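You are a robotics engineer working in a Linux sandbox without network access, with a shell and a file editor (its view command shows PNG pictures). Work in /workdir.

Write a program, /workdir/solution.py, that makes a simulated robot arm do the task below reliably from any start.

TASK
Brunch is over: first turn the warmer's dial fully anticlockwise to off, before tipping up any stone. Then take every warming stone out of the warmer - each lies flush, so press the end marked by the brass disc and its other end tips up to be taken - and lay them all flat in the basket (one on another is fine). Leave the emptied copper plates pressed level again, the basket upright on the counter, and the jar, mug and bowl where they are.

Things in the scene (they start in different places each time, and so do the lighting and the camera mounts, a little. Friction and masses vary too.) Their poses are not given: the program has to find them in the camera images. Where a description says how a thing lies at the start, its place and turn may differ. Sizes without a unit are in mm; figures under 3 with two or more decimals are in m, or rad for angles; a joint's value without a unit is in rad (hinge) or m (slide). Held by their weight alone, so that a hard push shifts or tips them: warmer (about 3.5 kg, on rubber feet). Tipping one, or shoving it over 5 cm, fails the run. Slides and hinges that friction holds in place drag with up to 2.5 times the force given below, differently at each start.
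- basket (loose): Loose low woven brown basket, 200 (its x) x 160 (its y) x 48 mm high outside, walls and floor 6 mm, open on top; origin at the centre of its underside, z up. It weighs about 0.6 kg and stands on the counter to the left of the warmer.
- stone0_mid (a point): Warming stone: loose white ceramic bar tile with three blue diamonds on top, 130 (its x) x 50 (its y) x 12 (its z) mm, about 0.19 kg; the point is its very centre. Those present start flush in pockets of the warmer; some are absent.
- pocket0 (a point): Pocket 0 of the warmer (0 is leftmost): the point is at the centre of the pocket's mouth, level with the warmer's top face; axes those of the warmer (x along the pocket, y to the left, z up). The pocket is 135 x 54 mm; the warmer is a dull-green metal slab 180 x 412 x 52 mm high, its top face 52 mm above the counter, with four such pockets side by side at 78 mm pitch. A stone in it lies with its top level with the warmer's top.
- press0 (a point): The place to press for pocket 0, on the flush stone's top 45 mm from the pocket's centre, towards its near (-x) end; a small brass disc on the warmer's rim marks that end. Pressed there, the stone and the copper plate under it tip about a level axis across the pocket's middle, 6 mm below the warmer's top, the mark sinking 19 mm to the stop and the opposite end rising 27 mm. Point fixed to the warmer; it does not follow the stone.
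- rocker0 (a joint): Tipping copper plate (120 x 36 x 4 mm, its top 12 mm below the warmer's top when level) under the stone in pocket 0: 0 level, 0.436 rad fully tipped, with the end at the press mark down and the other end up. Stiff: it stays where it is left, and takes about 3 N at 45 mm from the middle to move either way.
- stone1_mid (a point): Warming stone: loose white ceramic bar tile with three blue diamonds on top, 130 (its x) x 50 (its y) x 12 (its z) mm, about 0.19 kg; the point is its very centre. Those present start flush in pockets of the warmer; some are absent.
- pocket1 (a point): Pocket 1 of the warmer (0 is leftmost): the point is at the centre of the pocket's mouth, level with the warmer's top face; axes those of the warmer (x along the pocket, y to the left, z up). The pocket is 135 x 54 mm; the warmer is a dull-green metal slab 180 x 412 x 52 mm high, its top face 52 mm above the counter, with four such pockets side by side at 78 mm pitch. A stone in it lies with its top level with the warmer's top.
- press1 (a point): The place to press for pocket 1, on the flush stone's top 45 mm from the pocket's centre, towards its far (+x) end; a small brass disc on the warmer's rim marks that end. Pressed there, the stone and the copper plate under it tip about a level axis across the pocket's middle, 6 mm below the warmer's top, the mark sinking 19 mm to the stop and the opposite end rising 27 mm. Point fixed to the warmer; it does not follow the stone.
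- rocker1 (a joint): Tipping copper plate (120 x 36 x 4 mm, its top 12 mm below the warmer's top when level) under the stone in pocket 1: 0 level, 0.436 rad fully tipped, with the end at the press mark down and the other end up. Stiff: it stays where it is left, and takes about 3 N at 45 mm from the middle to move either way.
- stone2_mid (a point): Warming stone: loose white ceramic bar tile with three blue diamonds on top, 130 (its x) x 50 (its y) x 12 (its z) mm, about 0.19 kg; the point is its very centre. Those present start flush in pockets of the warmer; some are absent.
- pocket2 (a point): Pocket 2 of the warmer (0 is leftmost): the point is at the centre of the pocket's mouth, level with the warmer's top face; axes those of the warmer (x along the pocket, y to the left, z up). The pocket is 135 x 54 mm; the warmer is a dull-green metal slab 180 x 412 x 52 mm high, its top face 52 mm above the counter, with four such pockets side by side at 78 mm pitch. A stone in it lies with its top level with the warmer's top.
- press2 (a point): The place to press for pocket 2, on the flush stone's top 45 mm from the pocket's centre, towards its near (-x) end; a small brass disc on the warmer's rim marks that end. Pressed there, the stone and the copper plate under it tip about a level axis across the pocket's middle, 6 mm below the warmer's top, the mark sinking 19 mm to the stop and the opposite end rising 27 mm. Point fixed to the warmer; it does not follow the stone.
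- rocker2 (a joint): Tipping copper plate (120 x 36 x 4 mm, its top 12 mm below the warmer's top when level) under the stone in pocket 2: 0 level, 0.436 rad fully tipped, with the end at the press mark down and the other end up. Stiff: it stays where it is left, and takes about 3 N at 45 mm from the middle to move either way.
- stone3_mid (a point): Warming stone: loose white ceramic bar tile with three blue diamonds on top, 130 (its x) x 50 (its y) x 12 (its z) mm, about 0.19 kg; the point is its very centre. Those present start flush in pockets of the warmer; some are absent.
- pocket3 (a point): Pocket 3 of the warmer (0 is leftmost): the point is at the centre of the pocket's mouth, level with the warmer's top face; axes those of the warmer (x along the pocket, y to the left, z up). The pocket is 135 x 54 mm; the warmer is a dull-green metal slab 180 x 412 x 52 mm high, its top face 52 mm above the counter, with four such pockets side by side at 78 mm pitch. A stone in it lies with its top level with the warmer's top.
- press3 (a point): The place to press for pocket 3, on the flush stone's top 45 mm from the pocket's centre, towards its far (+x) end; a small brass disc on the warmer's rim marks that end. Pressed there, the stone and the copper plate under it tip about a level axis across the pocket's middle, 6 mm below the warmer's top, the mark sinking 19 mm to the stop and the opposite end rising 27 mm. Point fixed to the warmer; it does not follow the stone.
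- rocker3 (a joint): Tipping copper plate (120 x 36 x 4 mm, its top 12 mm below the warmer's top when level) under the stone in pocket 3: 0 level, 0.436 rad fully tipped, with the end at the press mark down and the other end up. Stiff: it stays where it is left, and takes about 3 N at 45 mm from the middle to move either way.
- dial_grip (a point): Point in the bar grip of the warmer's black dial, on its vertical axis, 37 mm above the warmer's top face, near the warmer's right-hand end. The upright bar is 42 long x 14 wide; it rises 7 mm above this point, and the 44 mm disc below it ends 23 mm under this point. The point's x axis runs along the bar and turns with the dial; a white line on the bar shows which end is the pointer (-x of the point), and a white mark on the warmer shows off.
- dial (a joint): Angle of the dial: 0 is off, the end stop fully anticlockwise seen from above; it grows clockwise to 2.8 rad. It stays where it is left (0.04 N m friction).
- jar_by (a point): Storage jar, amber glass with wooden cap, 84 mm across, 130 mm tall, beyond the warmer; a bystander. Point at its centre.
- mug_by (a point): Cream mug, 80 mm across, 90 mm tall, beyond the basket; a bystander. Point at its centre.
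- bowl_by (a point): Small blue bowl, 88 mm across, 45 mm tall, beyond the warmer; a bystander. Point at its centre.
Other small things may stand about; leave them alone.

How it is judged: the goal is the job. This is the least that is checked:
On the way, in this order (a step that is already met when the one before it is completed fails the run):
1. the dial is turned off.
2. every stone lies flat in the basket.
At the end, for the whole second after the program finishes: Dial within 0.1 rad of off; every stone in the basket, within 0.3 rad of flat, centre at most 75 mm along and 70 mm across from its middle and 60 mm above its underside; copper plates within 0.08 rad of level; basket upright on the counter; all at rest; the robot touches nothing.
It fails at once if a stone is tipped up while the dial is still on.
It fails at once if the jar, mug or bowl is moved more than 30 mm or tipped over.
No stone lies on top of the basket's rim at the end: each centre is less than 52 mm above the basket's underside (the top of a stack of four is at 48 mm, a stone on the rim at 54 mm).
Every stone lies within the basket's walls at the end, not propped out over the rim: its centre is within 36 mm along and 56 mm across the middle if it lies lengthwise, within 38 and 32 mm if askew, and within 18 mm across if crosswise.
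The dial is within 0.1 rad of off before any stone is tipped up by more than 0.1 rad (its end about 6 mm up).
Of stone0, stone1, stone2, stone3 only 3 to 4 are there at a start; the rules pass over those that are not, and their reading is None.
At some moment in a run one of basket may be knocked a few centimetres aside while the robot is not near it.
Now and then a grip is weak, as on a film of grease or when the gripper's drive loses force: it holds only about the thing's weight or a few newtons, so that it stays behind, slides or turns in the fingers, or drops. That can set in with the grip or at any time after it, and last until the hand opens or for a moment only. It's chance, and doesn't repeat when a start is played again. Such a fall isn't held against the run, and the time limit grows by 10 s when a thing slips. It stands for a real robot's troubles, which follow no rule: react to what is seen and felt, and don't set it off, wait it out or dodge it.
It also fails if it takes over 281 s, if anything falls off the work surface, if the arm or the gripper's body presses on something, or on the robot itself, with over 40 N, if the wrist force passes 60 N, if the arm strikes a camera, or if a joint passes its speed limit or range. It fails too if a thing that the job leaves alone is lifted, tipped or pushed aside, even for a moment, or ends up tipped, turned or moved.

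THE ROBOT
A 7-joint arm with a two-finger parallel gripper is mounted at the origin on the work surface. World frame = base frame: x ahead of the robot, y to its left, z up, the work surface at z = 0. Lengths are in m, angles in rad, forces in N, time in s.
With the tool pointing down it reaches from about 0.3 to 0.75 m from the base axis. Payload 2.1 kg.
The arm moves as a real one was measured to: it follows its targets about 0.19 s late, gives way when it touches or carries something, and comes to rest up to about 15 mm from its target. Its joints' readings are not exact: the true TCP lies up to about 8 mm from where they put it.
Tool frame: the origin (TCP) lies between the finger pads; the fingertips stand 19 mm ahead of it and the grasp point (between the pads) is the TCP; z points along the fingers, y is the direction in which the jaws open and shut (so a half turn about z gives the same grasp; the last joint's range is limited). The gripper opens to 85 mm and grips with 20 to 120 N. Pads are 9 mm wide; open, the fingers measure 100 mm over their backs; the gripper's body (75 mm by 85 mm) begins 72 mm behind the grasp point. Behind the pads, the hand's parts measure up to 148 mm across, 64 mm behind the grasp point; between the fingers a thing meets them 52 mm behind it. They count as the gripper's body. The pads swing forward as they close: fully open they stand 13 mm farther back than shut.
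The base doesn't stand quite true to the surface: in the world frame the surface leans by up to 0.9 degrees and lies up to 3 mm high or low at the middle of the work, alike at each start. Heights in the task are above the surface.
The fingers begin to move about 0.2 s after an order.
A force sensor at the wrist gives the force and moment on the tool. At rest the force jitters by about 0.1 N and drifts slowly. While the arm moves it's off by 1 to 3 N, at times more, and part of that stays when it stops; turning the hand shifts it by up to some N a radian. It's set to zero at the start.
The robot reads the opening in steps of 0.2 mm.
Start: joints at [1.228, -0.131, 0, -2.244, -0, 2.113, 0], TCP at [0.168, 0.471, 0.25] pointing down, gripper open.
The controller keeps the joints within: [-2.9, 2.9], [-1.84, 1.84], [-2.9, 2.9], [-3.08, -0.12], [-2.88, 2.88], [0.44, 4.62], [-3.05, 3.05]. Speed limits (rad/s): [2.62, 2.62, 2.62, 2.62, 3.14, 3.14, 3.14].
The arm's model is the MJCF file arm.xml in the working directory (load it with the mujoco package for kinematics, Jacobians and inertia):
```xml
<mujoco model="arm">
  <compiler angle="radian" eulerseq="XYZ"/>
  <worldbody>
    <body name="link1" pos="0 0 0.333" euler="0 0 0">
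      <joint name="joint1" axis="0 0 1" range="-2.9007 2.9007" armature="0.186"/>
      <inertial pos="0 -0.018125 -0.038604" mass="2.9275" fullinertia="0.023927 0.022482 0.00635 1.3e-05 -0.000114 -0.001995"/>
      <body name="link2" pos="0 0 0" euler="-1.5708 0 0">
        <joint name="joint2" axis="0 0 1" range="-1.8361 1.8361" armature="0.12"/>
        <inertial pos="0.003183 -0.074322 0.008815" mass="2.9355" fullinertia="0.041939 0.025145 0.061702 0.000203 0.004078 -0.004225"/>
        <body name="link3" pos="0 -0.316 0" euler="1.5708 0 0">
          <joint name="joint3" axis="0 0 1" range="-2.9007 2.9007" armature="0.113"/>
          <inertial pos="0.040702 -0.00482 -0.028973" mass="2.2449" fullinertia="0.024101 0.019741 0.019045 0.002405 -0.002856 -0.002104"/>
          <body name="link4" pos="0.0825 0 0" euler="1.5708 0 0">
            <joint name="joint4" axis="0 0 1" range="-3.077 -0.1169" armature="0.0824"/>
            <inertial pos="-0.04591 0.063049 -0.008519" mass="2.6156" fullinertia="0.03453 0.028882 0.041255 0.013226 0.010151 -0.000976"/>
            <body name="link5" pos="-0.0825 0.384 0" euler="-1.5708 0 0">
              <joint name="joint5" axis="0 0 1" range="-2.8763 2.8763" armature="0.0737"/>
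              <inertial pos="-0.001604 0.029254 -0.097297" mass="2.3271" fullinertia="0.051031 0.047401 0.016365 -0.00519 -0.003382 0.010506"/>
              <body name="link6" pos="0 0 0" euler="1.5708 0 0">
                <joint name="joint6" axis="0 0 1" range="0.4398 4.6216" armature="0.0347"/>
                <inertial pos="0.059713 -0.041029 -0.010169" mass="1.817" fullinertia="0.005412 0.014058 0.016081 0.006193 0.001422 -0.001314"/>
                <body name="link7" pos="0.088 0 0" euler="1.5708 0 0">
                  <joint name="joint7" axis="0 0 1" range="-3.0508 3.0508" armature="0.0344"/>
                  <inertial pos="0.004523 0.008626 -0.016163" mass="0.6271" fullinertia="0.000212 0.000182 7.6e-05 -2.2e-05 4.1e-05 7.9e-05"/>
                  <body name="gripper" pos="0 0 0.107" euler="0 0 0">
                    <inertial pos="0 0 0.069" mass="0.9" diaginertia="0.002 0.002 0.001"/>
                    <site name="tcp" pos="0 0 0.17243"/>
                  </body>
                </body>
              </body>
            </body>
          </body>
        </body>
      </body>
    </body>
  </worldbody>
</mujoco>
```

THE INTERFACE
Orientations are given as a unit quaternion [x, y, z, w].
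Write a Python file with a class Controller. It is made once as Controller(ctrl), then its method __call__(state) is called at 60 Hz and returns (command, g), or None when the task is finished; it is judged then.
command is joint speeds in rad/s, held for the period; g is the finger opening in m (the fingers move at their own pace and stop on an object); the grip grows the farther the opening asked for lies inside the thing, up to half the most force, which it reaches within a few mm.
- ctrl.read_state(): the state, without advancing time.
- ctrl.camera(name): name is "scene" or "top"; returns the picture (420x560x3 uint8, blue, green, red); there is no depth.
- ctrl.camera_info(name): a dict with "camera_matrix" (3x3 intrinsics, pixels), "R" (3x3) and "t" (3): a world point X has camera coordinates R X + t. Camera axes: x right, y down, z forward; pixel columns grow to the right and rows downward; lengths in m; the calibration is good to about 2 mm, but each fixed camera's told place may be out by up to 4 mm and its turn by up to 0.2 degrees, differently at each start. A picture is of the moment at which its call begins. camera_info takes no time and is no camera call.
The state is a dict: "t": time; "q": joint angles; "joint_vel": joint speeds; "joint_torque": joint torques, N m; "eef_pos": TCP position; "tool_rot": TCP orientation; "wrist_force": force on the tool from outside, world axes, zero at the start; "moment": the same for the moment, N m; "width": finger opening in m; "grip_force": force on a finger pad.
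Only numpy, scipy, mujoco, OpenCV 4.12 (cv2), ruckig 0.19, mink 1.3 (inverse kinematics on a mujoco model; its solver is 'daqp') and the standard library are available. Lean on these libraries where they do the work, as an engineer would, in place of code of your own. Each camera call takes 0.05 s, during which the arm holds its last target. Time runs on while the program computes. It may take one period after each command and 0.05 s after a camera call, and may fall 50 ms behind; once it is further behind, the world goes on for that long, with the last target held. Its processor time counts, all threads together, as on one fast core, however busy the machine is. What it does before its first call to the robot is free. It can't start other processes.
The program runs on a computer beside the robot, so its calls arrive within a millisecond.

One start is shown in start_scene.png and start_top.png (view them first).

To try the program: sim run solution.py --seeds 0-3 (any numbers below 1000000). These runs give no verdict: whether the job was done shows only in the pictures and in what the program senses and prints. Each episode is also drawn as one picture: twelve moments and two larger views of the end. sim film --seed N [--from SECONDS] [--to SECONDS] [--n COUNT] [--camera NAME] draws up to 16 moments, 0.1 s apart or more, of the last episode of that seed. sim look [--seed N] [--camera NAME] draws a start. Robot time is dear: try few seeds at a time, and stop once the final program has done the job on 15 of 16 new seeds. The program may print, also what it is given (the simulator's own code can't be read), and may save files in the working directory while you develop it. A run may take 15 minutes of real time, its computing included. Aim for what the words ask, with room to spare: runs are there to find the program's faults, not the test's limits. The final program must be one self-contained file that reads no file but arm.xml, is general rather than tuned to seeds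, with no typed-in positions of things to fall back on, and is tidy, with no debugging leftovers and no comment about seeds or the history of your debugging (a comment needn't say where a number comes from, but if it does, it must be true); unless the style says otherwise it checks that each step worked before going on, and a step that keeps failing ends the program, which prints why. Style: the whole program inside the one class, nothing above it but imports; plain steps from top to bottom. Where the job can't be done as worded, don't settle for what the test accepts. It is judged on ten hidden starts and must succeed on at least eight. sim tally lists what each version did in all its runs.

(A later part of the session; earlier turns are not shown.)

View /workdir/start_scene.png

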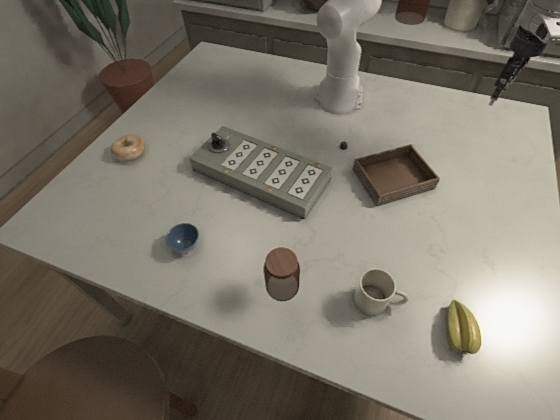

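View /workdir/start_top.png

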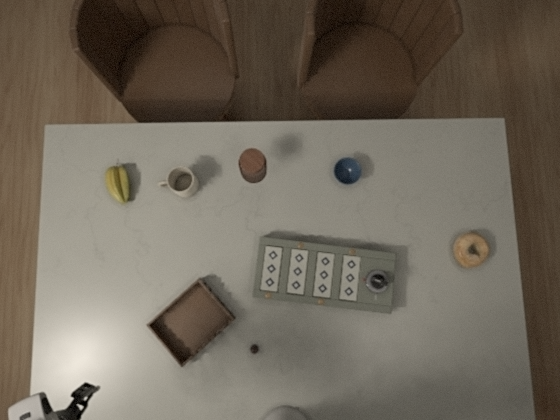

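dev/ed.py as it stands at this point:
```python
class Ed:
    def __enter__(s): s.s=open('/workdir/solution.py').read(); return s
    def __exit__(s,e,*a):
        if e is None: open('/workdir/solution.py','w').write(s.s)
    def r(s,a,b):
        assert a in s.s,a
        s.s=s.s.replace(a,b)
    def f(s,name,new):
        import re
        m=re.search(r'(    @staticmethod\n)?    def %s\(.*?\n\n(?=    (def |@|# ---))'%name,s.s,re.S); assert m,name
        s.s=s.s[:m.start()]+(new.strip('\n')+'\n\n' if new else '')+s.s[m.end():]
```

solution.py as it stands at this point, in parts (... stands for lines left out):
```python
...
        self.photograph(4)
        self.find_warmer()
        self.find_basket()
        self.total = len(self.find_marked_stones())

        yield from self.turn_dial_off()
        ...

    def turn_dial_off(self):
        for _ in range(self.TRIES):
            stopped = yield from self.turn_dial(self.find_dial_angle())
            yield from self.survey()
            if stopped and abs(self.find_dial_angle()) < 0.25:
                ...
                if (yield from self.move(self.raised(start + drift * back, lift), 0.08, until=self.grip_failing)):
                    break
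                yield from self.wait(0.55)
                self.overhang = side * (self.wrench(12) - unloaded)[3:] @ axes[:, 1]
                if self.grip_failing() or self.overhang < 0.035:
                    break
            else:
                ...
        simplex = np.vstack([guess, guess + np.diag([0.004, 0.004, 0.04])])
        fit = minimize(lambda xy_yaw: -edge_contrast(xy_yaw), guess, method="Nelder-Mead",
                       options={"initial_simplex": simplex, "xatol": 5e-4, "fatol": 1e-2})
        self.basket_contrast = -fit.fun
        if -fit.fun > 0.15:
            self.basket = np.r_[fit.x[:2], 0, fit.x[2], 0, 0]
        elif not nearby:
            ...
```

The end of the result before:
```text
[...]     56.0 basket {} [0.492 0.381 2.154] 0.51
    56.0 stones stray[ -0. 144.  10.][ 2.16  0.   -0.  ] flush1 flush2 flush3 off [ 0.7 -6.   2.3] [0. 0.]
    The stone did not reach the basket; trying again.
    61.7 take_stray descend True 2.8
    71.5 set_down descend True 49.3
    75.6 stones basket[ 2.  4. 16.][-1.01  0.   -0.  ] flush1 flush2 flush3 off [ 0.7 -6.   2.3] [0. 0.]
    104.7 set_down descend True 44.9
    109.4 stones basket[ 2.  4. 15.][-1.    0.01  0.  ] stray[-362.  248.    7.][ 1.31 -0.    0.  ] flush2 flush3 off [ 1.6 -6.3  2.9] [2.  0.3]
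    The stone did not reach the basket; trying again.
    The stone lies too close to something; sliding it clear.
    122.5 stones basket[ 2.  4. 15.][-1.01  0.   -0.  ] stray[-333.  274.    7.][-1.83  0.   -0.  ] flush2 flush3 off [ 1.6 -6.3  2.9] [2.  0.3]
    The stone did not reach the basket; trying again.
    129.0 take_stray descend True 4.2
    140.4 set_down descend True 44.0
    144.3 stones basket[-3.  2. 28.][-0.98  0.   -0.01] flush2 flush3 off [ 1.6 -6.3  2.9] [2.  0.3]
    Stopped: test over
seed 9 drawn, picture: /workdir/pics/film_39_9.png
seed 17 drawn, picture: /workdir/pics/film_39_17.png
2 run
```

```bash
cd /workdir/dev; python - <<'E'
from ed import Ed
with Ed() as e:
    e.r('self.overhang','overhang')
    e.r('self.total = len(self.find_marked_stones())','self.total = sum(stone.pocket is not None for stone in self.find_marked_stones())')
    e.r('self.turn_dial(self.find_dial_angle())','self.turn_dial(max(self.find_dial_angle(), 0))')
    e.r('        self.basket_contrast = -fit.fun\n','')
s=open('wrap.txt').read()
s=s[:s.index('_h=_Base.holding')].replace(' or s.basket_contrast<.2','').replace(",'%.2f'%s.basket_contrast",'')
open('wrap.txt','w').write(s)
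E
cd ..; awk 'length>120{print FILENAME": "FNR}' solution.py; cat solution.py | head -420
```

```bash
cd /workdir; tail -n +421 solution.py
```

```text
solution.py: 374
solution.py: 717
solution.py: 811
solution.py: 858
import itertools
from collections import deque
from types import SimpleNamespace

import cv2
import mink
import mujoco
import numpy as np
from ruckig import InputParameter, Ruckig, Synchronization, Trajectory
from scipy.ndimage import map_coordinates
from scipy.optimize import least_squares, minimize
from scipy.spatial.transform import Rotation


class Controller:
    """Turns the warmer off, stacks its stones in the basket and levels the plates.

    A pose is [x, y, z, yaw, pitch, roll]; the hand points straight down at pitch = roll = 0.
    Steps that take time are generators that yield one joint-speed command per period.
    """

    DT = 1 / 60
    CAMERAS = ("top", "scene")
    TRIES = 3

    # The warmer, in its own frame (origin in the middle of its top face).
    WARMER_HALF = np.array([0.090, 0.206])
    WARMER_HEIGHT = 0.052
    POCKET_Y = 0.163 - 0.078 * np.arange(4)
    PRESS_SIDE = (-1, 1, -1, 1)
    PIVOT_DEPTH = 0.006
    PLATE_DEPTH = 0.012
    TIP_ANGLE = 0.436
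    DIAL_Y = -0.152
    DIAL_HEIGHT = 0.044

    STONE_HALF = np.array([0.065, 0.025, 0.006])
    DIAMOND_PITCH = 0.040
    BASKET_HALF = np.array([0.100, 0.080])
    BASKET_HEIGHT = 0.048
    BASKET_WALL = 0.006

    LIFT_HEIGHT = 0.140
    CARRY_HEIGHT = 0.120
    TRAVEL_HEIGHT = 0.175

    # Which pose axes the servo holds; on the others the arm is left to give way.
    FIRM = np.ones(6)
    SOFT_Z = np.array([1, 1, 0, 1, 1, 1])
    SOFT = np.zeros(6)

    def __init__(self, ctrl):
        self.ctrl = ctrl
        self.model = mujoco.MjModel.from_xml_path("arm.xml")
        self.arm = mink.Configuration(self.model)
        self.hand_task = mink.FrameTask("tcp", "site", position_cost=1.0, orientation_cost=0.5)
        self.posture_task = mink.PostureTask(self.model, cost=[0, 0, 0.004, 0, 0.004, 0, 0])
        self.posture_task.set_target(np.zeros(7))
        self.limits = [
            mink.ConfigurationLimit(self.model, min_distance_from_limits=0.03),
            mink.VelocityLimit(self.model, {f"joint{n}": 1.9 for n in range(1, 8)}),
        ]
        patch = self.grid(0.018, 0.016, 0.002).reshape(-1, 3)
        self.face = np.array([patch + [n * self.DIAMOND_PITCH, 0, self.STONE_HALF[2]] for n in (-1, 0, 1)])
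        self.diamond = self.normalised(self.ring(np.hypot(patch[:, :2], 0.001).sum(axis=1), 0.0105))
        around = self.grid(0.102, 0.216, 0.006).reshape(-1, 3)
        self.warmer_frame = around[(np.abs(around[:, 0]) > 0.074) | (np.abs(around[:, 1]) > 0.196)]
        self.camera_shift = {name: np.zeros(3) for name in self.CAMERAS}
        self.offset = np.zeros(3)           # arm's readings minus what the cameras see, at the warmer
        self.basket_offset = np.zeros(2)    # what has to be added to that at the basket
        self.tipped = set()                 # pockets whose plates are to be levelled
        self.pile = []                      # the basket's uppermost stones as last seen, in its frame
        self.wrenches = deque(maxlen=30)
        self.least_grip = 0.0               # the lowest pad force since the fingers last closed
        self.opening = 0.085
        self.steps = self.job()

    def __call__(self, state):
        self.state = state
        self.wrenches.append(np.r_[state["wrist_force"], state["moment"]])
        self.least_grip = min(self.least_grip, state["grip_force"])
        try:
            return next(self.steps), self.opening
        except StopIteration:
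            return None
        except RuntimeError as reason:
            print(f"Stopped: {reason}")
            return None

    # ------------------------------------------------------------------ the job

    def job(self):
        self.start_servo()
        self.photograph(4)
        self.find_warmer()
        self.find_basket()
        self.total = sum(stone.pocket is not None for stone in self.find_marked_stones())

        yield from self.turn_dial_off()

        failures = 0
        while waiting := [stone for stone in self.stones if stone.place != "basket"]:
            strays = [stone for stone in waiting if stone.place == "stray"]
            if not strays:
                yield from self.level_plates()
            laid = self.count_laid()
            grip = yield from self.take((strays or waiting)[0])
            aim = (yield from self.lay_in_basket(grip)) if grip else None
            yield from self.survey()
            if self.count_laid() > laid:
                failures = 0
                self.learn_from_landing(aim)
            else:
                failures += 1
                if failures > 2 * self.TRIES:
                    raise RuntimeError("a stone could not be brought to the basket")
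                print("The stone did not reach the basket; trying again.")

        yield from self.level_plates()
        yield from self.survey()
        if self.count_laid() < self.total or any(stone.place != "basket" for stone in self.stones):
            raise RuntimeError(f"only {self.count_laid()} of {self.total} stones are seen in the basket")
        print(f"Done: dial off, {self.total} stones in the basket, plates level.")

    def survey(self):
        """Moves the arm out of both cameras' way, finds the basket and accounts for the stones."""
        def missing():
            return self.total - self.count_laid() - sum(stone.place != "basket" for stone in self.stones)

        def astray():
            return any(stone.place == "stray" for stone in self.stones)

        yield from self.travel(self.lookout, 0.02)
        self.photograph(3)
        self.follow_warmer()
        self.find_basket()
        self.stones = self.find_marked_stones()
        while missing() > 0 and not astray() and (stone := self.find_blank_stone(self.stones)):
            self.stones.append(stone)
        self.pile = [stone.in_basket for stone in self.stones if stone.place == "basket"] or self.pile
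        if astray():        # in falling it may have struck any bare plate
            self.tipped |= set(range(4)) - {stone.pocket for stone in self.stones}

    def count_laid(self):
        """How many stones the basket holds, from the height of the uppermost ones."""
        heights = [stone.in_basket[2] - self.BASKET_WALL for stone in self.stones if stone.place == "basket"]
        return sum(max(int(np.ceil((height - 0.002) / (2 * self.STONE_HALF[2]))), 1) for height in heights)

    def turn_dial_off(self):
        for _ in range(self.TRIES):
            stopped = yield from self.turn_dial(max(self.find_dial_angle(), 0))
            yield from self.survey()
            if stopped and abs(self.find_dial_angle()) < 0.25:
                return
            print("The dial is not off yet; turning it again.")
        raise RuntimeError("the dial could not be turned off")

    def turn_dial(self, angle):
        """Grips the bar and turns it anticlockwise; says whether the end stop was felt."""
        grip_point = self.on_warmer(0, self.DIAL_Y, self.DIAL_HEIGHT - 0.002)
        off = self.wrist_friendly(self.warmer[3] - angle / 2, grip_point, np.pi) + angle / 2
        pose = np.r_[grip_point, off - angle, 0, 0]
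        self.opening = 0.060
        yield from self.travel(self.raised(pose, 0.030), 0.003)
        stopped = False
        if not (yield from self.descend(pose[2], 8.0)):
            yield from self.settle()
            zero = self.wrench(15)
            if (yield from self.close_on(0.014)):
                gripped = self.pose()
                speed = 0.0
                while not stopped and self.pose()[3] < off + 0.25 and self.ref[3] < off + 0.6:
                    speed = min(speed + 2 * self.DT, 0.7 if self.ref[3] < off - 0.15 else 0.25)
                    self.ref[3] += speed * self.DT
                    self.give_way(zero, 3.5)
                    yield self.servo(self.SOFT)
                    stopped = zero[5] - self.wrench(4)[5] > 0.35
                stopped = stopped and self.pose()[3] > off - 0.15
                self.ref[3] = self.pose()[3]
                for _ in range(25):
                    self.give_way(zero, 3.0)
                    yield self.servo(self.SOFT)
                if stopped:
                    self.learn_offset(grip_point, [gripped, self.pose()])
        yield from self.let_go(0.050)
        return stopped

    def take(self, stone):
        """Lifts a stone; returns how it sits in the hand, or None if it isn't held."""
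        if stone.place == "flush" and not (yield from self.tip_up(stone)):
            return None
        if stone.place in ("flush", "tipped"):
            return (yield from self.take_from_pocket(stone.pocket))
        return (yield from self.take_stray(stone))

    def tip_up(self, stone):
        """Presses the marked end to the stop. The touch also tells where the warmer really is."""
        side, reach = self.PRESS_SIDE[stone.pocket], 0.045
        spot = self.on_warmer(side * reach, self.POCKET_Y[stone.pocket], 0)
        touch, bottom = yield from self.poke(spot, 0.012, 14.0)
        if abs(stone.pose[4]) > 0.05:       # it lay partly tipped already
            touch = spot[2]
        self.tipped.add(stone.pocket)
        depth = touch - bottom
        if not 0.014 < depth < 0.028:
            return False
        pressed_at = depth / np.tan(self.TIP_ANGLE)
        self.offset[2] += touch - spot[2]
        self.offset -= 0.5 * side * (pressed_at - reach) * self.rotation(self.warmer)[:, 0]
        return True

    def take_from_pocket(self, pocket):
        """Grips the raised end, and lifts in two stages, feeling whether the low end comes along."""
        side, along = self.PRESS_SIDE[pocket], 0.044
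        stone = self.tipped_pose(pocket)
        stone[:3] += self.offset
        pose = self.grasp_pose(stone, -side * along, 0, 0)
        self.opening = 0.076
        yield from self.travel(self.raised(pose, 0.030), 0.003)
        grip = None
        if not (yield from self.descend(pose[2], 5.0)):
            yield from self.settle()
            unloaded = self.wrench(15)
            grip = yield from self.grip(stone)
        if grip:
            self.offset += 0.7 * grip.sidestep
            start = self.ref.copy()
            axes = self.rotation(self.warmer)
            back = np.r_[-side * axes[:, 0], 0, 0, 0]
            for drift, lift in ((0.008, 0.025), (0.015, self.LIFT_HEIGHT - start[2])):
                if (yield from self.move(self.raised(start + drift * back, lift), 0.08, until=self.grip_failing)):
                    break
                yield from self.wait(0.55)
                overhang = side * (self.wrench(12) - unloaded)[3:] @ axes[:, 1]
                if self.grip_failing() or overhang < 0.035:
                    break
            else:
                return grip
            if self.holding():
                print("The stone is slipping in the fingers; putting it back.")
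                yield from self.move(self.ref + max(self.ref[2] - start[2] - 0.025, 0) / 2 * back, 0.08)
                yield from self.descend(start[2], 5.0)
        yield from self.let_go(0.076)
        return None

    def take_stray(self, stray):
        """Picks up a dropped stone where the fingers have most room beside it, or else makes room."""
        stone = stray.pose.copy()
        yaw = self.wrist_friendly(stone[3], stone, np.pi)
        stone[3:] = np.r_[yaw, stone[4:] * np.cos(yaw - stone[3])]

        def obstruction(along, across=(-0.044, -0.032, 0.032, 0.044)):
            tips = self.to_world(stone, [[along, y, -self.STONE_HALF[2]] for y in across])
            return max(max(self.height_near(tip) - tip[2] for tip in tips), 0.005)

        along = min(np.linspace(-0.04, 0.04, 9), key=lambda along: obstruction(along) + 0.1 * abs(along))
        if obstruction(along) > 0.012:
            side = min((-1, 1), key=lambda side: obstruction(0, side * np.array([0.032, 0.044, 0.06])))
            yield from self.slide_aside(stone, side)
            return None

        stone[:3] += self.offset
        pose = self.grasp_pose(stone, along, *np.clip(stone[4:], -0.4, 0.4))
        self.opening = 0.072
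        swing = self.tip_reach(2 * self.STONE_HALF[1]) - self.tip_reach(self.opening)
        yield from self.travel(self.raised(pose, 0.025), 0.002)
        yield from self.descend(pose[2] - swing - 0.005, 4.0)
        grip = None
        if self.pose()[2] < pose[2] + 0.005:
            yield from self.move(self.raised(self.ref, swing + 0.001))
            yield from self.settle()
            grip = yield from self.grip(stone)
        if grip:
            start = self.ref.copy()
            lift = max(self.LIFT_HEIGHT - start[2], 0.05)
            if not (yield from self.move(self.raised(start, lift), 0.1, until=self.grip_failing)):
                return grip
            if self.holding():
                yield from self.descend(start[2], 5.0)
        yield from self.let_go(0.072)
        return None

    def slide_aside(self, stone, side):
        """Presses on a stone that lies against something and slides it sideways, clear of it."""
        print("The stone lies too close to something; sliding it clear.")
        top = self.to_world(stone, [0, side * 0.005, self.STONE_HALF[2]]) + self.offset
        pose = np.r_[top + [0, 0, self.tip_reach(0)], self.wrist_friendly(stone[3] + np.pi / 2, top, np.pi), 0, 0]
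        yield from self.press(pose, 0.015, 10.0)
        zero = self.wrench(5)
        shift = np.r_[side * 0.035 * self.rotation(stone)[:2, 1], 0, 0, 0, 0]
        yield from self.move(self.ref + shift, 0.03, self.SOFT_Z,
                             until=lambda: np.linalg.norm((self.wrench(4) - zero)[:2]) > 16)
        yield from self.wait(0.5, self.SOFT_Z)
        yield from self.move(np.r_[self.pose()[:2], self.LIFT_HEIGHT, pose[3:]], firm=self.SOFT_Z)

    def height_near(self, point):
        """How high the warmer, its dial or the basket's wall stand at a point."""
        on_warmer = self.to_local(self.warmer, point)[:2]
        if np.linalg.norm(on_warmer - [0, self.DIAL_Y]) < 0.035:
            return self.WARMER_HEIGHT + self.DIAL_HEIGHT
        if np.all(np.abs(on_warmer) < self.WARMER_HALF + 0.008):
            return self.WARMER_HEIGHT
        outside = np.max(np.abs(self.to_local(self.basket, point)[:2]) - self.BASKET_HALF)
        return self.BASKET_HEIGHT if -0.014 < outside < 0.008 else 0.0

    def grip(self, stone):
        """Closes on a stone; returns how it sits in the hand, or None if it isn't there."""
        before = self.pose()
        if not (yield from self.close_on(2 * self.STONE_HALF[1])):
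            return None
        hand = self.pose()
        across = self.rotation(hand)[:, 1]
        sidestep = across * (across @ (hand[:3] - before[:3]))
        return SimpleNamespace(centre=self.to_local(hand, stone[:3] + sidestep),
                               pitch=hand[4] - stone[4], sidestep=sidestep)

    def lay_in_basket(self, grip):
        """Carries the held stone over and sets it down; returns where, or None if it was lost."""
        self.photograph(1)
        self.find_basket(nearby=True)
        for _ in range(self.TRIES):
            aim = self.choose_spot()
            pose = self.laying_pose(aim, grip)
            over = np.r_[pose[:2], self.CARRY_HEIGHT, pose[3:]]
            zero = self.wrench(10)
            if (yield from self.move(over, 0.18, bow=0.2, until=lambda: self.grip_failing() or self.snagged(zero))):
                print("The stone has slipped or caught on the way; putting it down.")
                yield from self.halt(zero)
                yield from self.put_down(grip)
                return None
            yield from self.settle(0.004)
            self.photograph(1)
            self.find_basket(nearby=True)
            if np.linalg.norm((self.choose_spot() - aim)[:2]) < 0.008:
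                break
        if self.holding():
            yield from self.set_down(pose, grip)
        yield from self.let_go(0.066)
        return aim

    def put_down(self, grip):
        """Lowers a slipping stone where it is, drawing back so that it comes to lie face up."""
        if self.holding():
            yield from self.descend(0.02, 4.0, speed=0.05)
            zero = self.wrench(5)
            back = -(self.rotation(self.ref) @ grip.centre)[:2]
            yield from self.move(self.ref + np.r_[0.7 * back, -0.01, 0, 0, 0], 0.04, self.SOFT_Z,
                                 until=lambda: self.snagged(zero))
        yield from self.let_go(0.066)

    def laying_pose(self, aim, grip):
        """The hand's pose for laying the stone at the aim, whichever way round suits the arm.

        The hand leans to hold the stone level. It leans less where that would be awkward;
        the stone's free end then lands first.
        """
        to_tips = np.array([0, 0, -self.tip_reach(2 * self.STONE_HALF[1])])

        def posed(yaw, share):
            level = np.r_[aim[:3] + self.offset + np.r_[self.basket_offset, 0], yaw, grip.pitch, 0]
            pose = np.r_[self.to_world(level, to_tips - grip.centre), yaw, share * grip.pitch, 0]
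            return np.r_[self.to_world(pose, -to_tips), pose[3:]]

        def strain(pose):
            wrist = self.to_world(pose, [0, 0, 0.28])
            reach = np.linalg.norm(wrist[:2])
            excess = [20 * (abs(pose[3] - np.arctan2(pose[1], pose[0])) - 2.5),     # last joint near its limit
                      100 * (reach - 0.73),                                         # arm stretched out
                      60 * (0.42 - reach),                                          # hand in line with the forearm
                      60 * (wrist[0] - pose[0] - 0.085)]                            # hand out beyond the basket
            return abs(pose[3] - self.ref[3]) + 10 * abs(pose[4] - grip.pitch) + np.maximum(excess, 0).sum()

        yaw = self.wrist_friendly(aim[3], aim, np.pi)
        return min((posed(yaw + turn, share) for turn in (-np.pi, 0, np.pi) for share in (1, 0.85, 0.7, 0.55, 0.4)), key=strain)

    def set_down(self, pose, grip):
        """Lowers the stone until it rests. If its free end hangs down, lays it over about that end."""
        yield from self.descend(pose[2] - 0.045, 6.0, speed=0.04)
        overhang = self.rotation(pose) @ grip.centre * [1, 1, 0]
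        length = np.linalg.norm(overhang) + self.STONE_HALF[0]
        gap = self.pose()[2] - pose[2]
        if gap < 0.025 or not self.holding() or np.linalg.norm(overhang) < 0.015:
            return
        print("The stone hangs in the fingers; laying it over.")
        forward = overhang / np.linalg.norm(overhang)
        arc = [pose + length * np.r_[(1 - np.cos(angle)) * forward[:2], np.sin(angle), 0, 0, 0]
               for angle in np.linspace(np.arcsin(min(gap / length, 0.98)), 0.05, 5)]
        yield from self.move(self.raised(self.ref, 0.015))
        yield from self.wait(0.5)
        zero = self.wrench(5)
        for point in [self.raised(arc[0], 0.015)] + arc:
            if (yield from self.move(point, 0.05, self.SOFT_Z,
                                     until=lambda: np.linalg.norm((self.wrench(3) - zero)[:3]) > 10)):
                break

    def choose_spot(self):
        """The pose for the next stone: lengthwise, on the pile, or beside a pile that hugs a wall."""
        spot = np.array([0, 0, self.BASKET_WALL + self.STONE_HALF[2]])
        if self.pile:
            top = max(self.pile, key=lambda centre: centre[2])
            inward = top[:2] - np.clip(top[:2], -0.004, 0.004)
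            spot = np.r_[np.clip(inward, [-0.008, -0.018], [0.008, 0.018]), top[2] + 2 * self.STONE_HALF[2]]
            if abs(top[1]) > 0.033:
                spot[1] = top[1] - np.sign(top[1]) * 0.057
        return np.r_[self.to_world(self.basket, spot), self.basket[3:]]

    def learn_from_landing(self, aim):
        """Aims the next stone better by how far this one missed."""
        for stone in self.stones:
            if aim is not None and np.linalg.norm(miss := stone.pose[:2] - aim[:2]) < 0.015:
                self.basket_offset -= 0.5 * miss

    def level_plates(self):
        """Presses the raised end of each emptied plate down to its stop."""
        occupied = {stone.pocket for stone in self.stones}
        for pocket in sorted(self.tipped - occupied):
            for attempt in range(self.TRIES):
                spot = self.on_warmer(-self.PRESS_SIDE[pocket] * 0.043, self.POCKET_Y[pocket], 0)
                _, bottom = yield from self.poke(spot, 0.022, 15.0 + 4 * attempt)
                if abs(spot[2] - bottom - self.PLATE_DEPTH) < 0.004:
```

```text
                    break
            else:
                raise RuntimeError(f"plate {pocket} could not be pressed level")
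            self.tipped.remove(pocket)

    # ------------------------------------------------------------------ hand skills

    def poke(self, spot, clearance, force):
        """Presses a spot on the warmer and withdraws; returns the tips' height at first touch and at the end."""
        tips = self.tip_reach(0)
        pose = np.r_[spot + [0, 0, tips], self.warmer[3], 0, 0]
        touch = yield from self.press(pose, clearance, force)
        bottom = self.pose()[2]
        yield from self.move(self.raised(pose, 0.045), firm=self.SOFT_Z)
        return touch - tips, bottom - tips

    def press(self, pose, clearance, force):
        """Comes down with shut fingers until they press with that force; returns the height of first touch."""
        self.opening = 0.0
        yield from self.travel(self.raised(pose, clearance), 0.002)
        zero, touch = self.wrench(15)[2], None
        while self.wrench(4)[2] - zero < force and self.ref[2] > pose[2] - 0.080:
            self.ref[2] -= (0.020 if touch is None else 0.035) * self.DT
            yield self.servo(self.SOFT_Z)
            if touch is None and self.wrench(2)[2] - zero > 1.5:
                touch = self.pose()[2]
        yield from self.wait(0.25, self.SOFT_Z)
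        return self.pose()[2] if touch is None else touch

    def descend(self, height, force, speed=0.03):
        """Goes straight down to a height; says whether something was met on the way."""
        zero = self.wrench(15)[2]
        goal = np.r_[self.ref[:2], height, self.ref[3:]]
        met = yield from self.move(goal, speed, until=lambda: self.wrench(3)[2] - zero > force)
        if met:
            self.ref[2] = self.pose()[2]
        return met

    def close_on(self, width):
        """Closes slowly while the hand centres itself; says whether that width is gripped."""
        zero = self.wrench(15)
        while self.opening > width - 0.004:
            self.opening -= 0.030 * self.DT
            self.give_way(zero, 1.0)
            yield self.servo(self.SOFT)
        self.opening = max(width - 0.020, 0.0)
        for _ in range(45):
            self.give_way(zero, 1.0)
            yield self.servo(self.SOFT)
        self.adopt_position()
        self.least_grip = self.state["grip_force"]
        return abs(self.state["width"] - width) < 0.005

    def let_go(self, opening):
        """Opens the fingers and rises clear."""
        self.opening = opening
        yield from self.wait(0.6, self.SOFT)
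        self.adopt_position()
        yield from self.move(np.r_[self.ref[:2], max(self.ref[2] + 0.02, 0.125), self.ref[3:]])

    def holding(self):
        return abs(self.state["width"] - 2 * self.STONE_HALF[1]) < 0.006

    def grip_failing(self):
        return not self.holding() or self.least_grip < 54

    def snagged(self, zero):
        """Whether a sideways force has come on suddenly, or has grown large."""
        now = self.wrench(4)[:2]
        return np.linalg.norm(now - self.wrench(30)[:2]) > 5 or np.linalg.norm(now - zero[:2]) > 11

    def grasp_pose(self, stone, along, pitch, roll):
        """The hand's pose for gripping a stone across its width, the tips level with its underside."""
        pose = np.r_[self.to_world(stone, [along, 0, -self.STONE_HALF[2]]), stone[3], pitch, roll]
        pose[:3] = self.to_world(pose, [0, 0, self.tip_reach(2 * self.STONE_HALF[1])])
        return pose

    def learn_offset(self, seen, gripping_poses):
        """Each grip centres the hand across the jaws, which shows how far off the cameras are."""
        across = np.array([self.rotation(pose)[:2, 1] for pose in gripping_poses])
        errors = [a @ (pose[:2] - seen[:2]) for a, pose in zip(across, gripping_poses)]
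        self.offset[:2] += np.linalg.solve(across.T @ across + 0.1 * np.eye(2), across.T @ errors)

    @staticmethod
    def tip_reach(width):
        """How far the fingertips stand ahead of the TCP: they swing back as they open."""
        return 0.019 - 0.013 * (width / 0.085) ** 2.6

    @staticmethod
    def wrist_friendly(yaw, position, period):
        """The equivalent yaw that keeps the last joint nearest the middle of its range."""
        bearing = np.arctan2(position[1], position[0])
        return bearing + (yaw - bearing + period / 2) % period - period / 2

    # ------------------------------------------------------------------ arm motion

    def start_servo(self):
        self.arm.update(self.state["q"])
        self.ref = np.zeros(6)
        self.ref = self.pose()
        self.lookout = self.ref.copy()
        self.delayed = deque([self.ref.copy()] * 5, maxlen=5)
        self.expected = self.ref.copy()
        self.error = np.zeros(6)
        self.trim = np.zeros(6)

    def pose(self):
        hand = Rotation.from_quat(self.state["tool_rot"]) * Rotation.from_rotvec([np.pi, 0, 0])
        angles = hand.as_euler("ZYX")
        angles[0] = self.ref[3] + (angles[0] - self.ref[3] + np.pi) % (2 * np.pi) - np.pi
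        return np.r_[self.state["eef_pos"], angles]

    def wrench(self, samples):
        return np.mean(list(self.wrenches)[-samples:], axis=0)

    def servo(self, firm=FIRM):
        """One period of following self.ref. A PI trim takes out the joints' friction and sag."""
        scale = np.array([1, 1, 1, 4, 4, 4])
        self.delayed.append(self.ref.copy())
        self.expected += (self.delayed[0] - self.expected) * self.DT / 0.12
        error = self.expected - self.pose()
        rate = 3.5 * np.clip(error, -0.008 * scale, 0.008 * scale)
        self.trim += firm * (0.3 * (error - self.error) + rate * self.DT)
        self.trim = np.clip(self.trim, -0.03 * scale, 0.03 * scale)
        self.error = error

        target = self.ref + self.trim
        turn = mink.SO3.from_matrix(self.rotation(target) @ np.diag([1, -1, -1]))
        self.hand_task.set_target(mink.SE3.from_rotation_and_translation(turn, target[:3]))
        speeds = mink.solve_ik(self.arm, [self.hand_task, self.posture_task], self.DT, "daqp",
                               damping=3e-4, limits=self.limits)
        self.arm.integrate_inplace(speeds, self.DT)
        return speeds

    def give_way(self, zero, dead_band):
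        """Shifts the reference with the force on the hand."""
        push = (self.wrench(3) - zero)[:3]
        size = np.linalg.norm(push)
        if size > dead_band:
            self.ref[:3] += push / size * min(0.0025 * (size - dead_band), 0.03) * self.DT

    def adopt_position(self):
        """Takes the place the hand has given way to as the reference, without a jump in the target."""
        here = self.pose()[:3]
        self.trim[:3] += self.ref[:3] - here
        self.ref[:3] = self.expected[:3] = here
        self.error[:3] = 0
        self.delayed.extend([self.ref.copy()] * 5)

    def halt(self, zero):
        """Stops short: calls the target back to where the hand is and lets any strain ease."""
        self.ref = self.pose()
        self.expected = self.ref.copy()
        self.delayed.extend([self.ref.copy()] * 5)
        self.trim[:] = self.error[:] = 0
        for _ in range(45):
            self.give_way(zero, 5.0)
            yield self.servo(self.SOFT)
        self.adopt_position()

    def move(self, goal, speed=0.2, firm=FIRM, bow=0.0, until=None):
        """Moves in a line, or bowed towards the base; says whether `until` cut the move short."""
        start = self.ref.copy()
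        request = InputParameter(6)
        request.current_position, request.target_position = start, goal
        request.max_velocity = [speed] * 3 + [1.3, 0.7, 0.7]
        request.max_acceleration = [np.clip(2.5 * speed, 0.4, 0.8)] * 3 + [3.0] * 3
        request.max_jerk = [5.0] * 3 + [20.0] * 3
        request.synchronization = Synchronization.Phase
        path = Trajectory(6)
        Ruckig(6).calculate(request, path)
        length = np.linalg.norm(goal[:2] - start[:2]) + 1e-9
        middle = (goal[:2] + start[:2]) / 2
        radius = np.linalg.norm(middle)
        bulge = -middle / radius * np.clip(radius - 0.45, 0, bow * length)
        for t in np.arange(self.DT, path.duration + self.DT, self.DT):
            self.ref = np.array(path.at_time(min(t, path.duration))[0])
            self.ref[:2] += bulge * np.sin(np.pi * np.linalg.norm(self.ref[:2] - start[:2]) / length)
            yield self.servo(firm)
            if until and until():
                return True
        return False

    def travel(self, goal, tolerance):
        """Goes to a pose from above; a long way is made over the top of everything."""
        far = np.linalg.norm(goal[:2] - self.ref[:2]) > 0.16
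        height = self.TRAVEL_HEIGHT if far else max(self.ref[2], goal[2])
        if self.ref[2] < height:
            yield from self.move(np.r_[self.ref[:2], height, self.ref[3:]], speed=0.3)
        yield from self.move(np.r_[goal[:2], max(height, goal[2]), goal[3:]], speed=0.4)
        yield from self.move(goal)
        yield from self.settle(tolerance)

    def settle(self, tolerance=0.0016):
        """Waits until the hand has come to rest at the reference."""
        calm = 0
        for _ in range(120):
            yield self.servo()
            error = np.abs(self.ref - self.pose())
            calm = calm + 1 if error[:3].max() < tolerance and error[3:].max() < 12 * tolerance else 0
            if calm >= 12:
                return

    def wait(self, seconds, firm=FIRM):
        for _ in range(round(seconds / self.DT)):
            yield self.servo(firm)

    # ------------------------------------------------------------------ seeing

    def photograph(self, frames):
        self.views = {}
        for name in self.CAMERAS:
            colour = np.mean([self.ctrl.camera(name) for _ in range(frames)], axis=0, dtype=np.float32)
            smooth = cv2.GaussianBlur(colour, (0, 0), 0.6) + 4
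            self.views[name] = SimpleNamespace(
                info=self.ctrl.camera_info(name), grey=np.log(colour @ np.float32([0.2, 0.5, 0.3]) + 10),
                red=colour[..., 2], warmth=np.log(smooth[..., 2] / smooth[..., 0]))

    def project(self, name, points):
        info = self.views[name].info
        pixels = ((points + self.camera_shift[name]) @ info["R"].T + info["t"]) @ info["camera_matrix"].T
        return pixels[..., :2] / pixels[..., 2:]

    def sample(self, name, channel, points):
        """What a camera shows at world points."""
        return self.read(getattr(self.views[name], channel), self.project(name, points))

    @staticmethod
    def read(image, pixels):
        return map_coordinates(image, [pixels[..., 1], pixels[..., 0]], order=1, mode="nearest")

    def along_sight(self, point, height):
        """The point at another height that the top camera sees in the same place."""
        info = self.views["top"].info
        eye = -info["R"].T @ info["t"] - self.camera_shift["top"]
        return eye + (point - eye) * (height - eye[2]) / (point[2] - eye[2])

    def workspace(self, height, step):
        """A grid of points over the part of the counter in front of the arm."""
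        return self.grid(0.42, 0.66, step) + [0.46, 0.12, height]

    @staticmethod
    def ring(distance, radius):
        """The brightness across a diamond's dark outline, as blurred as the cameras show it."""
        return -np.exp(-0.5 * ((distance - radius) / 0.003) ** 2)

    def face_misfit(self, name, pose):
        """How the picture differs from each of the three diamonds of a stone at that pose."""
        return self.normalised(self.sample(name, "grey", self.to_world(pose, self.face))) - self.diamond

    def face_match(self, name, pose):
        """The same as three correlations."""
        return 1 - np.sum(self.face_misfit(name, pose) ** 2, axis=1) / 2

    def edge_steps(self, name, channel, corners):
        """How much higher a channel is just inside the corners' outline than just outside, along each edge."""
        image = getattr(self.views[name], channel)
        pixels = self.project(name, corners)
        hull = pixels[cv2.convexHull(pixels.astype(np.float32), returnPoints=False)[:, 0]]
        edges = np.roll(hull, -1, axis=0) - hull
        lengths = np.linalg.norm(edges, axis=1)
        outward = edges[:, ::-1] * [1, -1] / lengths[:, None]
        border = hull + np.linspace(0.05, 0.95, 20)[:, None, None] * edges
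        return self.read(image, border - 0.9 * outward) - self.read(image, border + 0.9 * outward), lengths

    def find_diamond_rows(self):
        """Where the top picture may show a stone's row of diamonds, as pairs of end points."""
        points = self.workspace(self.WARMER_HEIGHT, 0.002)
        ring = self.ring(np.linalg.norm(self.grid(0.014, 0.014, 0.002), axis=-1), 0.008).astype(np.float32)
        picture = self.sample("top", "grey", points)
        match = cv2.matchTemplate(picture, ring, cv2.TM_CCOEFF_NORMED)
        contrast = cv2.matchTemplate(picture, ring, cv2.TM_CCOEFF)
        peaks = (match > 0.55) & (contrast > 3) & (match == cv2.dilate(match, np.ones((9, 9))))
        diamonds = points[7:-7, 7:-7][peaks]
        rows = []
        for end, middle in itertools.permutations(diamonds, 2):
            if 0.022 < np.linalg.norm(middle - end) < 0.046:
                rows.append((end, 2 * middle - end))
        return rows

    def find_warmer(self):
        """Fits the warmer to its stones, and makes the two cameras agree about it."""
        def pockets(warmer):
            return [np.r_[self.to_world(warmer, [0, y, -self.STONE_HALF[2]]), warmer[3:]] for y in self.POCKET_Y]

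        def plausibility(warmer):
            dial = self.to_world(warmer, self.grid(0.010, 0.010, 0.002) + [0, self.DIAL_Y, 0.02])
            darkness = 1 - self.sample("top", "red", dial).mean() / np.median(self.views["top"].red)
            return darkness + sum(max(self.face_match("top", pose).mean(), 0) for pose in pockets(warmer))

        def full(xy_yaw):
            return np.r_[xy_yaw[:2], self.WARMER_HEIGHT, xy_yaw[2], 0, 0]

        def fit(name, guess, present):
            def misfit(xy_yaw):
                return np.concatenate([self.face_misfit(name, pockets(full(xy_yaw))[k]) for k in present]).ravel()
            starts = [guess + [dx, dy, 0] for dx in np.linspace(-0.012, 0.012, 7) for dy in np.linspace(-0.012, 0.012, 7)]
            start = min(starts, key=lambda xy_yaw: np.sum(misfit(xy_yaw) ** 2))
            return least_squares(misfit, start, x_scale=[1, 1, 10], max_nfev=15).x

        guesses = []
        for a, b in self.find_diamond_rows():
            yaw = self.wrist_friendly(np.arctan2(*(b - a)[1::-1]), [1, 0], np.pi)
            for y, turn in itertools.product(self.POCKET_Y, (-0.03, 0, 0.03)):
                stone = np.r_[(a + b) / 2, yaw + turn, 0, 0]
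                guesses.append(np.r_[self.to_world(stone, [0, -y, 0]), stone[3:]])
        if not guesses:
            raise RuntimeError("no stones were seen, so the warmer was not found")
        guess = max(guesses, key=plausibility)
        present = [k for k, pose in enumerate(pockets(guess)) if self.face_match("top", pose).mean() > 0.4]
        if len(present) < 2:
            raise RuntimeError("the warmer was not found")
        fits = {name: fit(name, guess[[0, 1, 3]], present) for name in self.CAMERAS}
        self.warmer = full(np.mean(list(fits.values()), axis=0))
        self.camera_shift = {name: np.r_[fits[name][:2] - self.warmer[:2], 0] for name in self.CAMERAS}
        self.frame_look = self.normalised(self.sample("top", "grey", self.to_world(self.warmer, self.warmer_frame)))

    def follow_warmer(self):
        """Finds the warmer again by the look of its frame, in case it has been nudged."""
        def misfit(change, shifts=0):
            points = self.to_world(self.warmer + np.r_[change[:2], 0, change[2], 0, 0], self.warmer_frame)
            return self.normalised(self.sample("top", "grey", points + shifts)) - self.frame_look

        shifts = self.grid(0.048, 0.048, 0.008).reshape(-1, 1, 3)
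        turns = np.linspace(-0.16, 0.16, 9)
        costs = np.array([np.abs(misfit([0, 0, turn], shifts)).sum(axis=1) for turn in turns])
        turn, shift = np.unravel_index(np.argmin(costs), costs.shape)
        change = least_squares(misfit, np.r_[shifts[shift, 0, :2], turns[turn]], x_scale=[1, 1, 6],
                               loss="soft_l1", f_scale=0.005, max_nfev=20).x
        if np.linalg.norm(change * [1, 1, 0.15]) > 0.002:
            self.warmer = self.warmer + np.r_[change[:2], 0, change[2], 0, 0]

    def find_dial_angle(self):
        """The dial's angle, from the white line on its black bar."""
        bar = self.grid(0.018, 0.004, 0.001).reshape(-1, 3)
        line = self.normalised(np.exp(-0.5 * (bar[:, 1] / 0.002) ** 2) / (1 + np.exp((bar[:, 0] + 0.002) / 0.0015)))
        axis = self.to_world(self.warmer, [0, self.DIAL_Y, self.DIAL_HEIGHT])
        slack = self.grid(0.001, 0.001, 0.001).reshape(-1, 1, 3)

        def match(angle):
            points = self.to_world(np.r_[axis, self.warmer[3] - angle, 0, 0], bar) + slack
            return sum((self.normalised(self.sample(name, "grey", points)) @ line).max() for name in self.CAMERAS)

        return max(np.arange(-0.15, 2.95, 0.03), key=match)

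    def find_basket(self, nearby=False):
        """Fits the basket's outline to the brown in both pictures; the arm may hide part of it."""
        for name, view in self.views.items():
            counter = np.median(self.sample(name, "warmth", self.workspace(0, 0.02)))
            view.brown = np.clip((view.warmth - counter - 0.05) / 0.25, 0, 1)

        points = self.workspace(self.BASKET_HEIGHT, 0.004)
        yaws = np.arange(0, np.pi, 0.06)
        if nearby:
            points = self.grid(0.24, 0.24, 0.004) + np.r_[self.basket[:2], self.BASKET_HEIGHT]
            yaws = self.basket[3] + np.arange(-0.48, 0.5, 0.06)
        brown = sum(self.sample(name, "brown", points) for name in self.CAMERAS)
        brown[np.all(np.abs(self.to_local(self.warmer, points))[..., :2] < self.WARMER_HALF, axis=-1)] = 0
        patch = self.grid(0.14, 0.14, 0.004)
        best, guess = -np.inf, None
        for yaw in yaws:
            outside = (np.abs(patch @ self.rotation([0, 0, 0, yaw, 0, 0]))[..., :2] - self.BASKET_HALF).max(axis=-1)
            rim = -np.tanh(outside / 0.003) * (np.abs(outside) < 0.012)
            match = cv2.matchTemplate(brown, rim.astype(np.float32), cv2.TM_CCORR)
            _, score, _, (column, row) = cv2.minMaxLoc(match)
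            if score > best:
                best, guess = score, np.r_[points[row + 35, column + 35, :2], yaw]

        corners = self.box(self.BASKET_HALF, 0, self.BASKET_HEIGHT)

        def edge_contrast(xy_yaw):
            placed = self.to_world(np.r_[xy_yaw[:2], 0, xy_yaw[2], 0, 0], corners)
            outlines = [self.edge_steps(name, "brown", placed) for name in self.CAMERAS]
            return np.mean([np.average(steps.mean(axis=0), weights=lengths) for steps, lengths in outlines])

        simplex = np.vstack([guess, guess + np.diag([0.004, 0.004, 0.04])])
        fit = minimize(lambda xy_yaw: -edge_contrast(xy_yaw), guess, method="Nelder-Mead",
                       options={"initial_simplex": simplex, "xatol": 5e-4, "fatol": 1e-2})
        if -fit.fun > 0.15:
            self.basket = np.r_[fit.x[:2], 0, fit.x[2], 0, 0]
        elif not nearby:
            raise RuntimeError("the basket was not found")

    def find_marked_stones(self):
        """Every stone whose diamonds show, with its pose and the kind of place it is in."""
        def misfit(pose):
            return np.concatenate([self.face_misfit(name, pose) for name in self.CAMERAS]).ravel()

        def is_new(pose):
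            diamonds = self.to_world(pose, self.face.mean(axis=1))[:, None, :2]
            return all(np.linalg.norm(diamonds - self.to_world(stone.pose, self.face.mean(axis=1))[:, :2], axis=-1).min() > 0.018
                       for stone in stones)

        guesses = [self.tipped_pose(pocket) for pocket in range(4)]
        for ends in self.find_diamond_rows():
            poses = self.poses_in_sight(*ends, tolerance=0.008)
            if poses and self.face_match("top", poses[len(poses) // 2]).min() > 0.1:
                guesses.append(max(poses, key=lambda pose: self.face_match("scene", pose).sum()))
        stones = []
        for guess in sorted(guesses, key=lambda pose: np.sum(misfit(pose) ** 2)):
            if not is_new(guess):
                continue
            pose = least_squares(misfit, guess, x_scale=[1, 1, 1, 20, 20, 100], max_nfev=12).x
            match = np.array([self.face_match(name, pose) for name in self.CAMERAS])
            if match.max(axis=0).min() > 0.55 and match.mean() > 0.5 and is_new(pose):
                stones.append(self.classified(pose))
        return sorted(stones, key=lambda stone: -stone.on_warmer[1])

    def poses_in_sight(self, a, b, tolerance):
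        """The poses of a stone whose outer diamonds the top camera would see at a and b."""
        poses = []
        for height, rise in itertools.product(np.arange(0.010, 0.095, 0.004), np.arange(-0.032, 0.033, 0.008)):
            ends = self.along_sight(a, height - rise), self.along_sight(b, height + rise)
            span = ends[1] - ends[0]
            if abs(np.linalg.norm(span) - 2 * self.DIAMOND_PITCH) < tolerance and height > 1.5 * abs(rise):
                pose = np.r_[np.mean(ends, axis=0), np.arctan2(span[1], span[0]),
                             -np.arctan2(span[2], np.linalg.norm(span[:2])), 0]
                poses.append(np.r_[self.to_world(pose, [0, 0, -self.STONE_HALF[2]]), pose[3:]])
        return poses

    def find_blank_stone(self, known):
        """A stone that has fallen face down, by its outline; None if there is none."""
        top_face = self.box(self.STONE_HALF, 0, self.STONE_HALF[2])[1::2]

        def misfit(pose):
            outlines = [self.edge_steps(name, "grey", self.to_world(pose, top_face)) for name in self.CAMERAS]
            return 0.1 * abs(pose[5]) - np.mean([np.average(self.squashed(steps).mean(axis=0), weights=np.sqrt(lengths))
                                                 for steps, lengths in outlines])

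        bar = self.find_white_bar(known)
        if bar is None:
            return None
        poses = self.poses_in_sight(*self.to_world(bar, np.outer([-1, 1], [self.DIAMOND_PITCH, 0, 0])), 0.02)
        fits = []
        for slope in (-1, 0, 1):
            guess = min((pose for pose in poses if np.sign(round(pose[4], 2)) == slope), key=misfit)
            simplex = np.vstack([guess, guess + np.diag([0.003, 0.003, 0.003, 0.04, 0.06, 0.1])])
            fits.append(minimize(misfit, guess, method="Nelder-Mead", options={"initial_simplex": simplex, "maxfev": 300}))
        best = min(fits, key=lambda fit: fit.fun)
        return self.classified(best.x) if -best.fun > 0.45 else None

    def find_white_bar(self, known):
        """The likeliest white rectangle of a stone's size in the top picture, leaving out the known stones."""
        view, height = self.views["top"], 0.035
        counter = self.workspace(height, 0.02)
        white = np.float32((view.grey > np.median(self.sample("top", "grey", counter)) - 0.35)
                           & (view.warmth < np.median(self.sample("top", "warmth", counter)) + 0.08))
        for stone in known:
            corners = self.project("top", self.to_world(stone.pose, self.box(self.STONE_HALF, 0, self.STONE_HALF[2])))
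            cv2.fillConvexPoly(white, cv2.convexHull(np.int32(corners.round())), -1)

        square = self.grid(0.5, 0.5, 0.002)
        middle = (self.warmer[:2] + self.basket[:2]) / 2
        best, bar = 0.8, None
        for yaw in np.arange(0, np.pi, 0.07):
            frame = np.r_[middle, height, yaw, 0, 0]
            points = self.to_world(frame, square)
            pixels = self.project("top", points).astype(np.float32)
            grey, whiteness = (cv2.remap(image, pixels, None, cv2.INTER_LINEAR) for image in (view.grey, white))
            sides = []      # the step up into the bar at its two ends and two flanks; sizes in grid cells
            for axis, half, span, slack in ((0, 32, (21, 1), (9, 1)), (1, 12, (1, 55), (1, 3))):
                rise = cv2.blur(self.squashed(np.roll(grey, -2, axis) - np.roll(grey, 1, axis)), span)
                sides.append(np.roll(cv2.dilate(rise, np.ones(slack)), half, axis))
                sides.append(np.roll(cv2.dilate(-rise, np.ones(slack)), 1 - half, axis))
            score = (np.mean(sides, axis=0) + np.min(sides, axis=0)) * (cv2.blur(whiteness, (19, 55)) > 0.6)
            peak = np.unravel_index(np.argmax(score), score.shape)
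            if score[peak] > best:
                best, bar = score[peak], np.r_[points[peak], frame[3:]]
        return bar

    @staticmethod
    def squashed(steps):
        """Lets a faint edge count nearly as much as a strong one."""
        return steps / (np.abs(steps) + 0.12)

    def tipped_pose(self, pocket):
        """Where a tipped stone lies, having slid down to the pocket's end."""
        side = self.PRESS_SIDE[pocket]
        pivot = self.to_world(self.warmer, [0, self.POCKET_Y[pocket], -self.PIVOT_DEPTH])
        pose = np.r_[pivot, self.warmer[3], side * self.TIP_ANGLE, 0]
        return np.r_[self.to_world(pose, [side * 0.006, 0, 0]), pose[3:]]

    def classified(self, pose):
        """Says whether a stone is "flush" or "tipped" in a pocket, well in the "basket", or "stray"."""
        stone = SimpleNamespace(pose=pose, place="stray", pocket=None,
                                on_warmer=self.to_local(self.warmer, pose[:3]),
                                in_basket=self.to_local(self.basket, pose[:3]))
        pocket = int(np.argmin(np.abs(self.POCKET_Y - stone.on_warmer[1])))
        away = np.abs(stone.on_warmer - [0, self.POCKET_Y[pocket], -self.PIVOT_DEPTH])
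        axis = self.rotation(self.warmer).T @ self.rotation(pose)[:, 0]
        underside = self.box(self.STONE_HALF, -self.STONE_HALF[2], -self.STONE_HALF[2])
        corners = self.to_local(self.basket, self.to_world(pose, underside))
        below_rim = corners[:, 2].max() < self.BASKET_HEIGHT - 0.008
        room = self.BASKET_HALF if below_rim else self.BASKET_HALF - self.BASKET_WALL
        if np.all(away < [0.012, 0.006, 0.007]) and abs(axis[1]) < 0.08:
            stone.pocket = pocket
            stone.place = "tipped" if abs(axis[2]) > 0.36 else "flush"
        elif np.all(np.abs(corners[:, :2]) < room) and np.hypot(*pose[4:]) < 0.22:
            stone.place = "basket"
        return stone

    # ------------------------------------------------------------------ geometry

    def on_warmer(self, x, y, z):
        """A point of the warmer, where the arm's readings will have it."""
        return self.to_world(self.warmer, [x, y, z]) + self.offset

    @staticmethod
    def rotation(pose):
        return Rotation.from_euler("ZYX", pose[3:]).as_matrix()

    def to_world(self, pose, points):
        return np.asarray(points) @ self.rotation(pose).T + pose[:3]

    def to_local(self, pose, points):
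        return (points - pose[:3]) @ self.rotation(pose)

    @staticmethod
    def raised(pose, height):
        return pose + [0, 0, height, 0, 0, 0]

    @staticmethod
    def grid(half_x, half_y, step):
        x, y = np.meshgrid(np.arange(-half_x, half_x + step / 2, step),
                           np.arange(-half_y, half_y + step / 2, step), indexing="ij")
        return np.stack([x, y, np.zeros_like(x)], axis=-1)

    @staticmethod
    def box(half, bottom, top):
        return np.array(list(itertools.product((-half[0], half[0]), (-half[1], half[1]), (bottom, top))))

    @staticmethod
    def normalised(values):
        values = values - values.mean(axis=-1, keepdims=True)
        return values / (np.linalg.norm(values, axis=-1, keepdims=True) + 1e-9)
```

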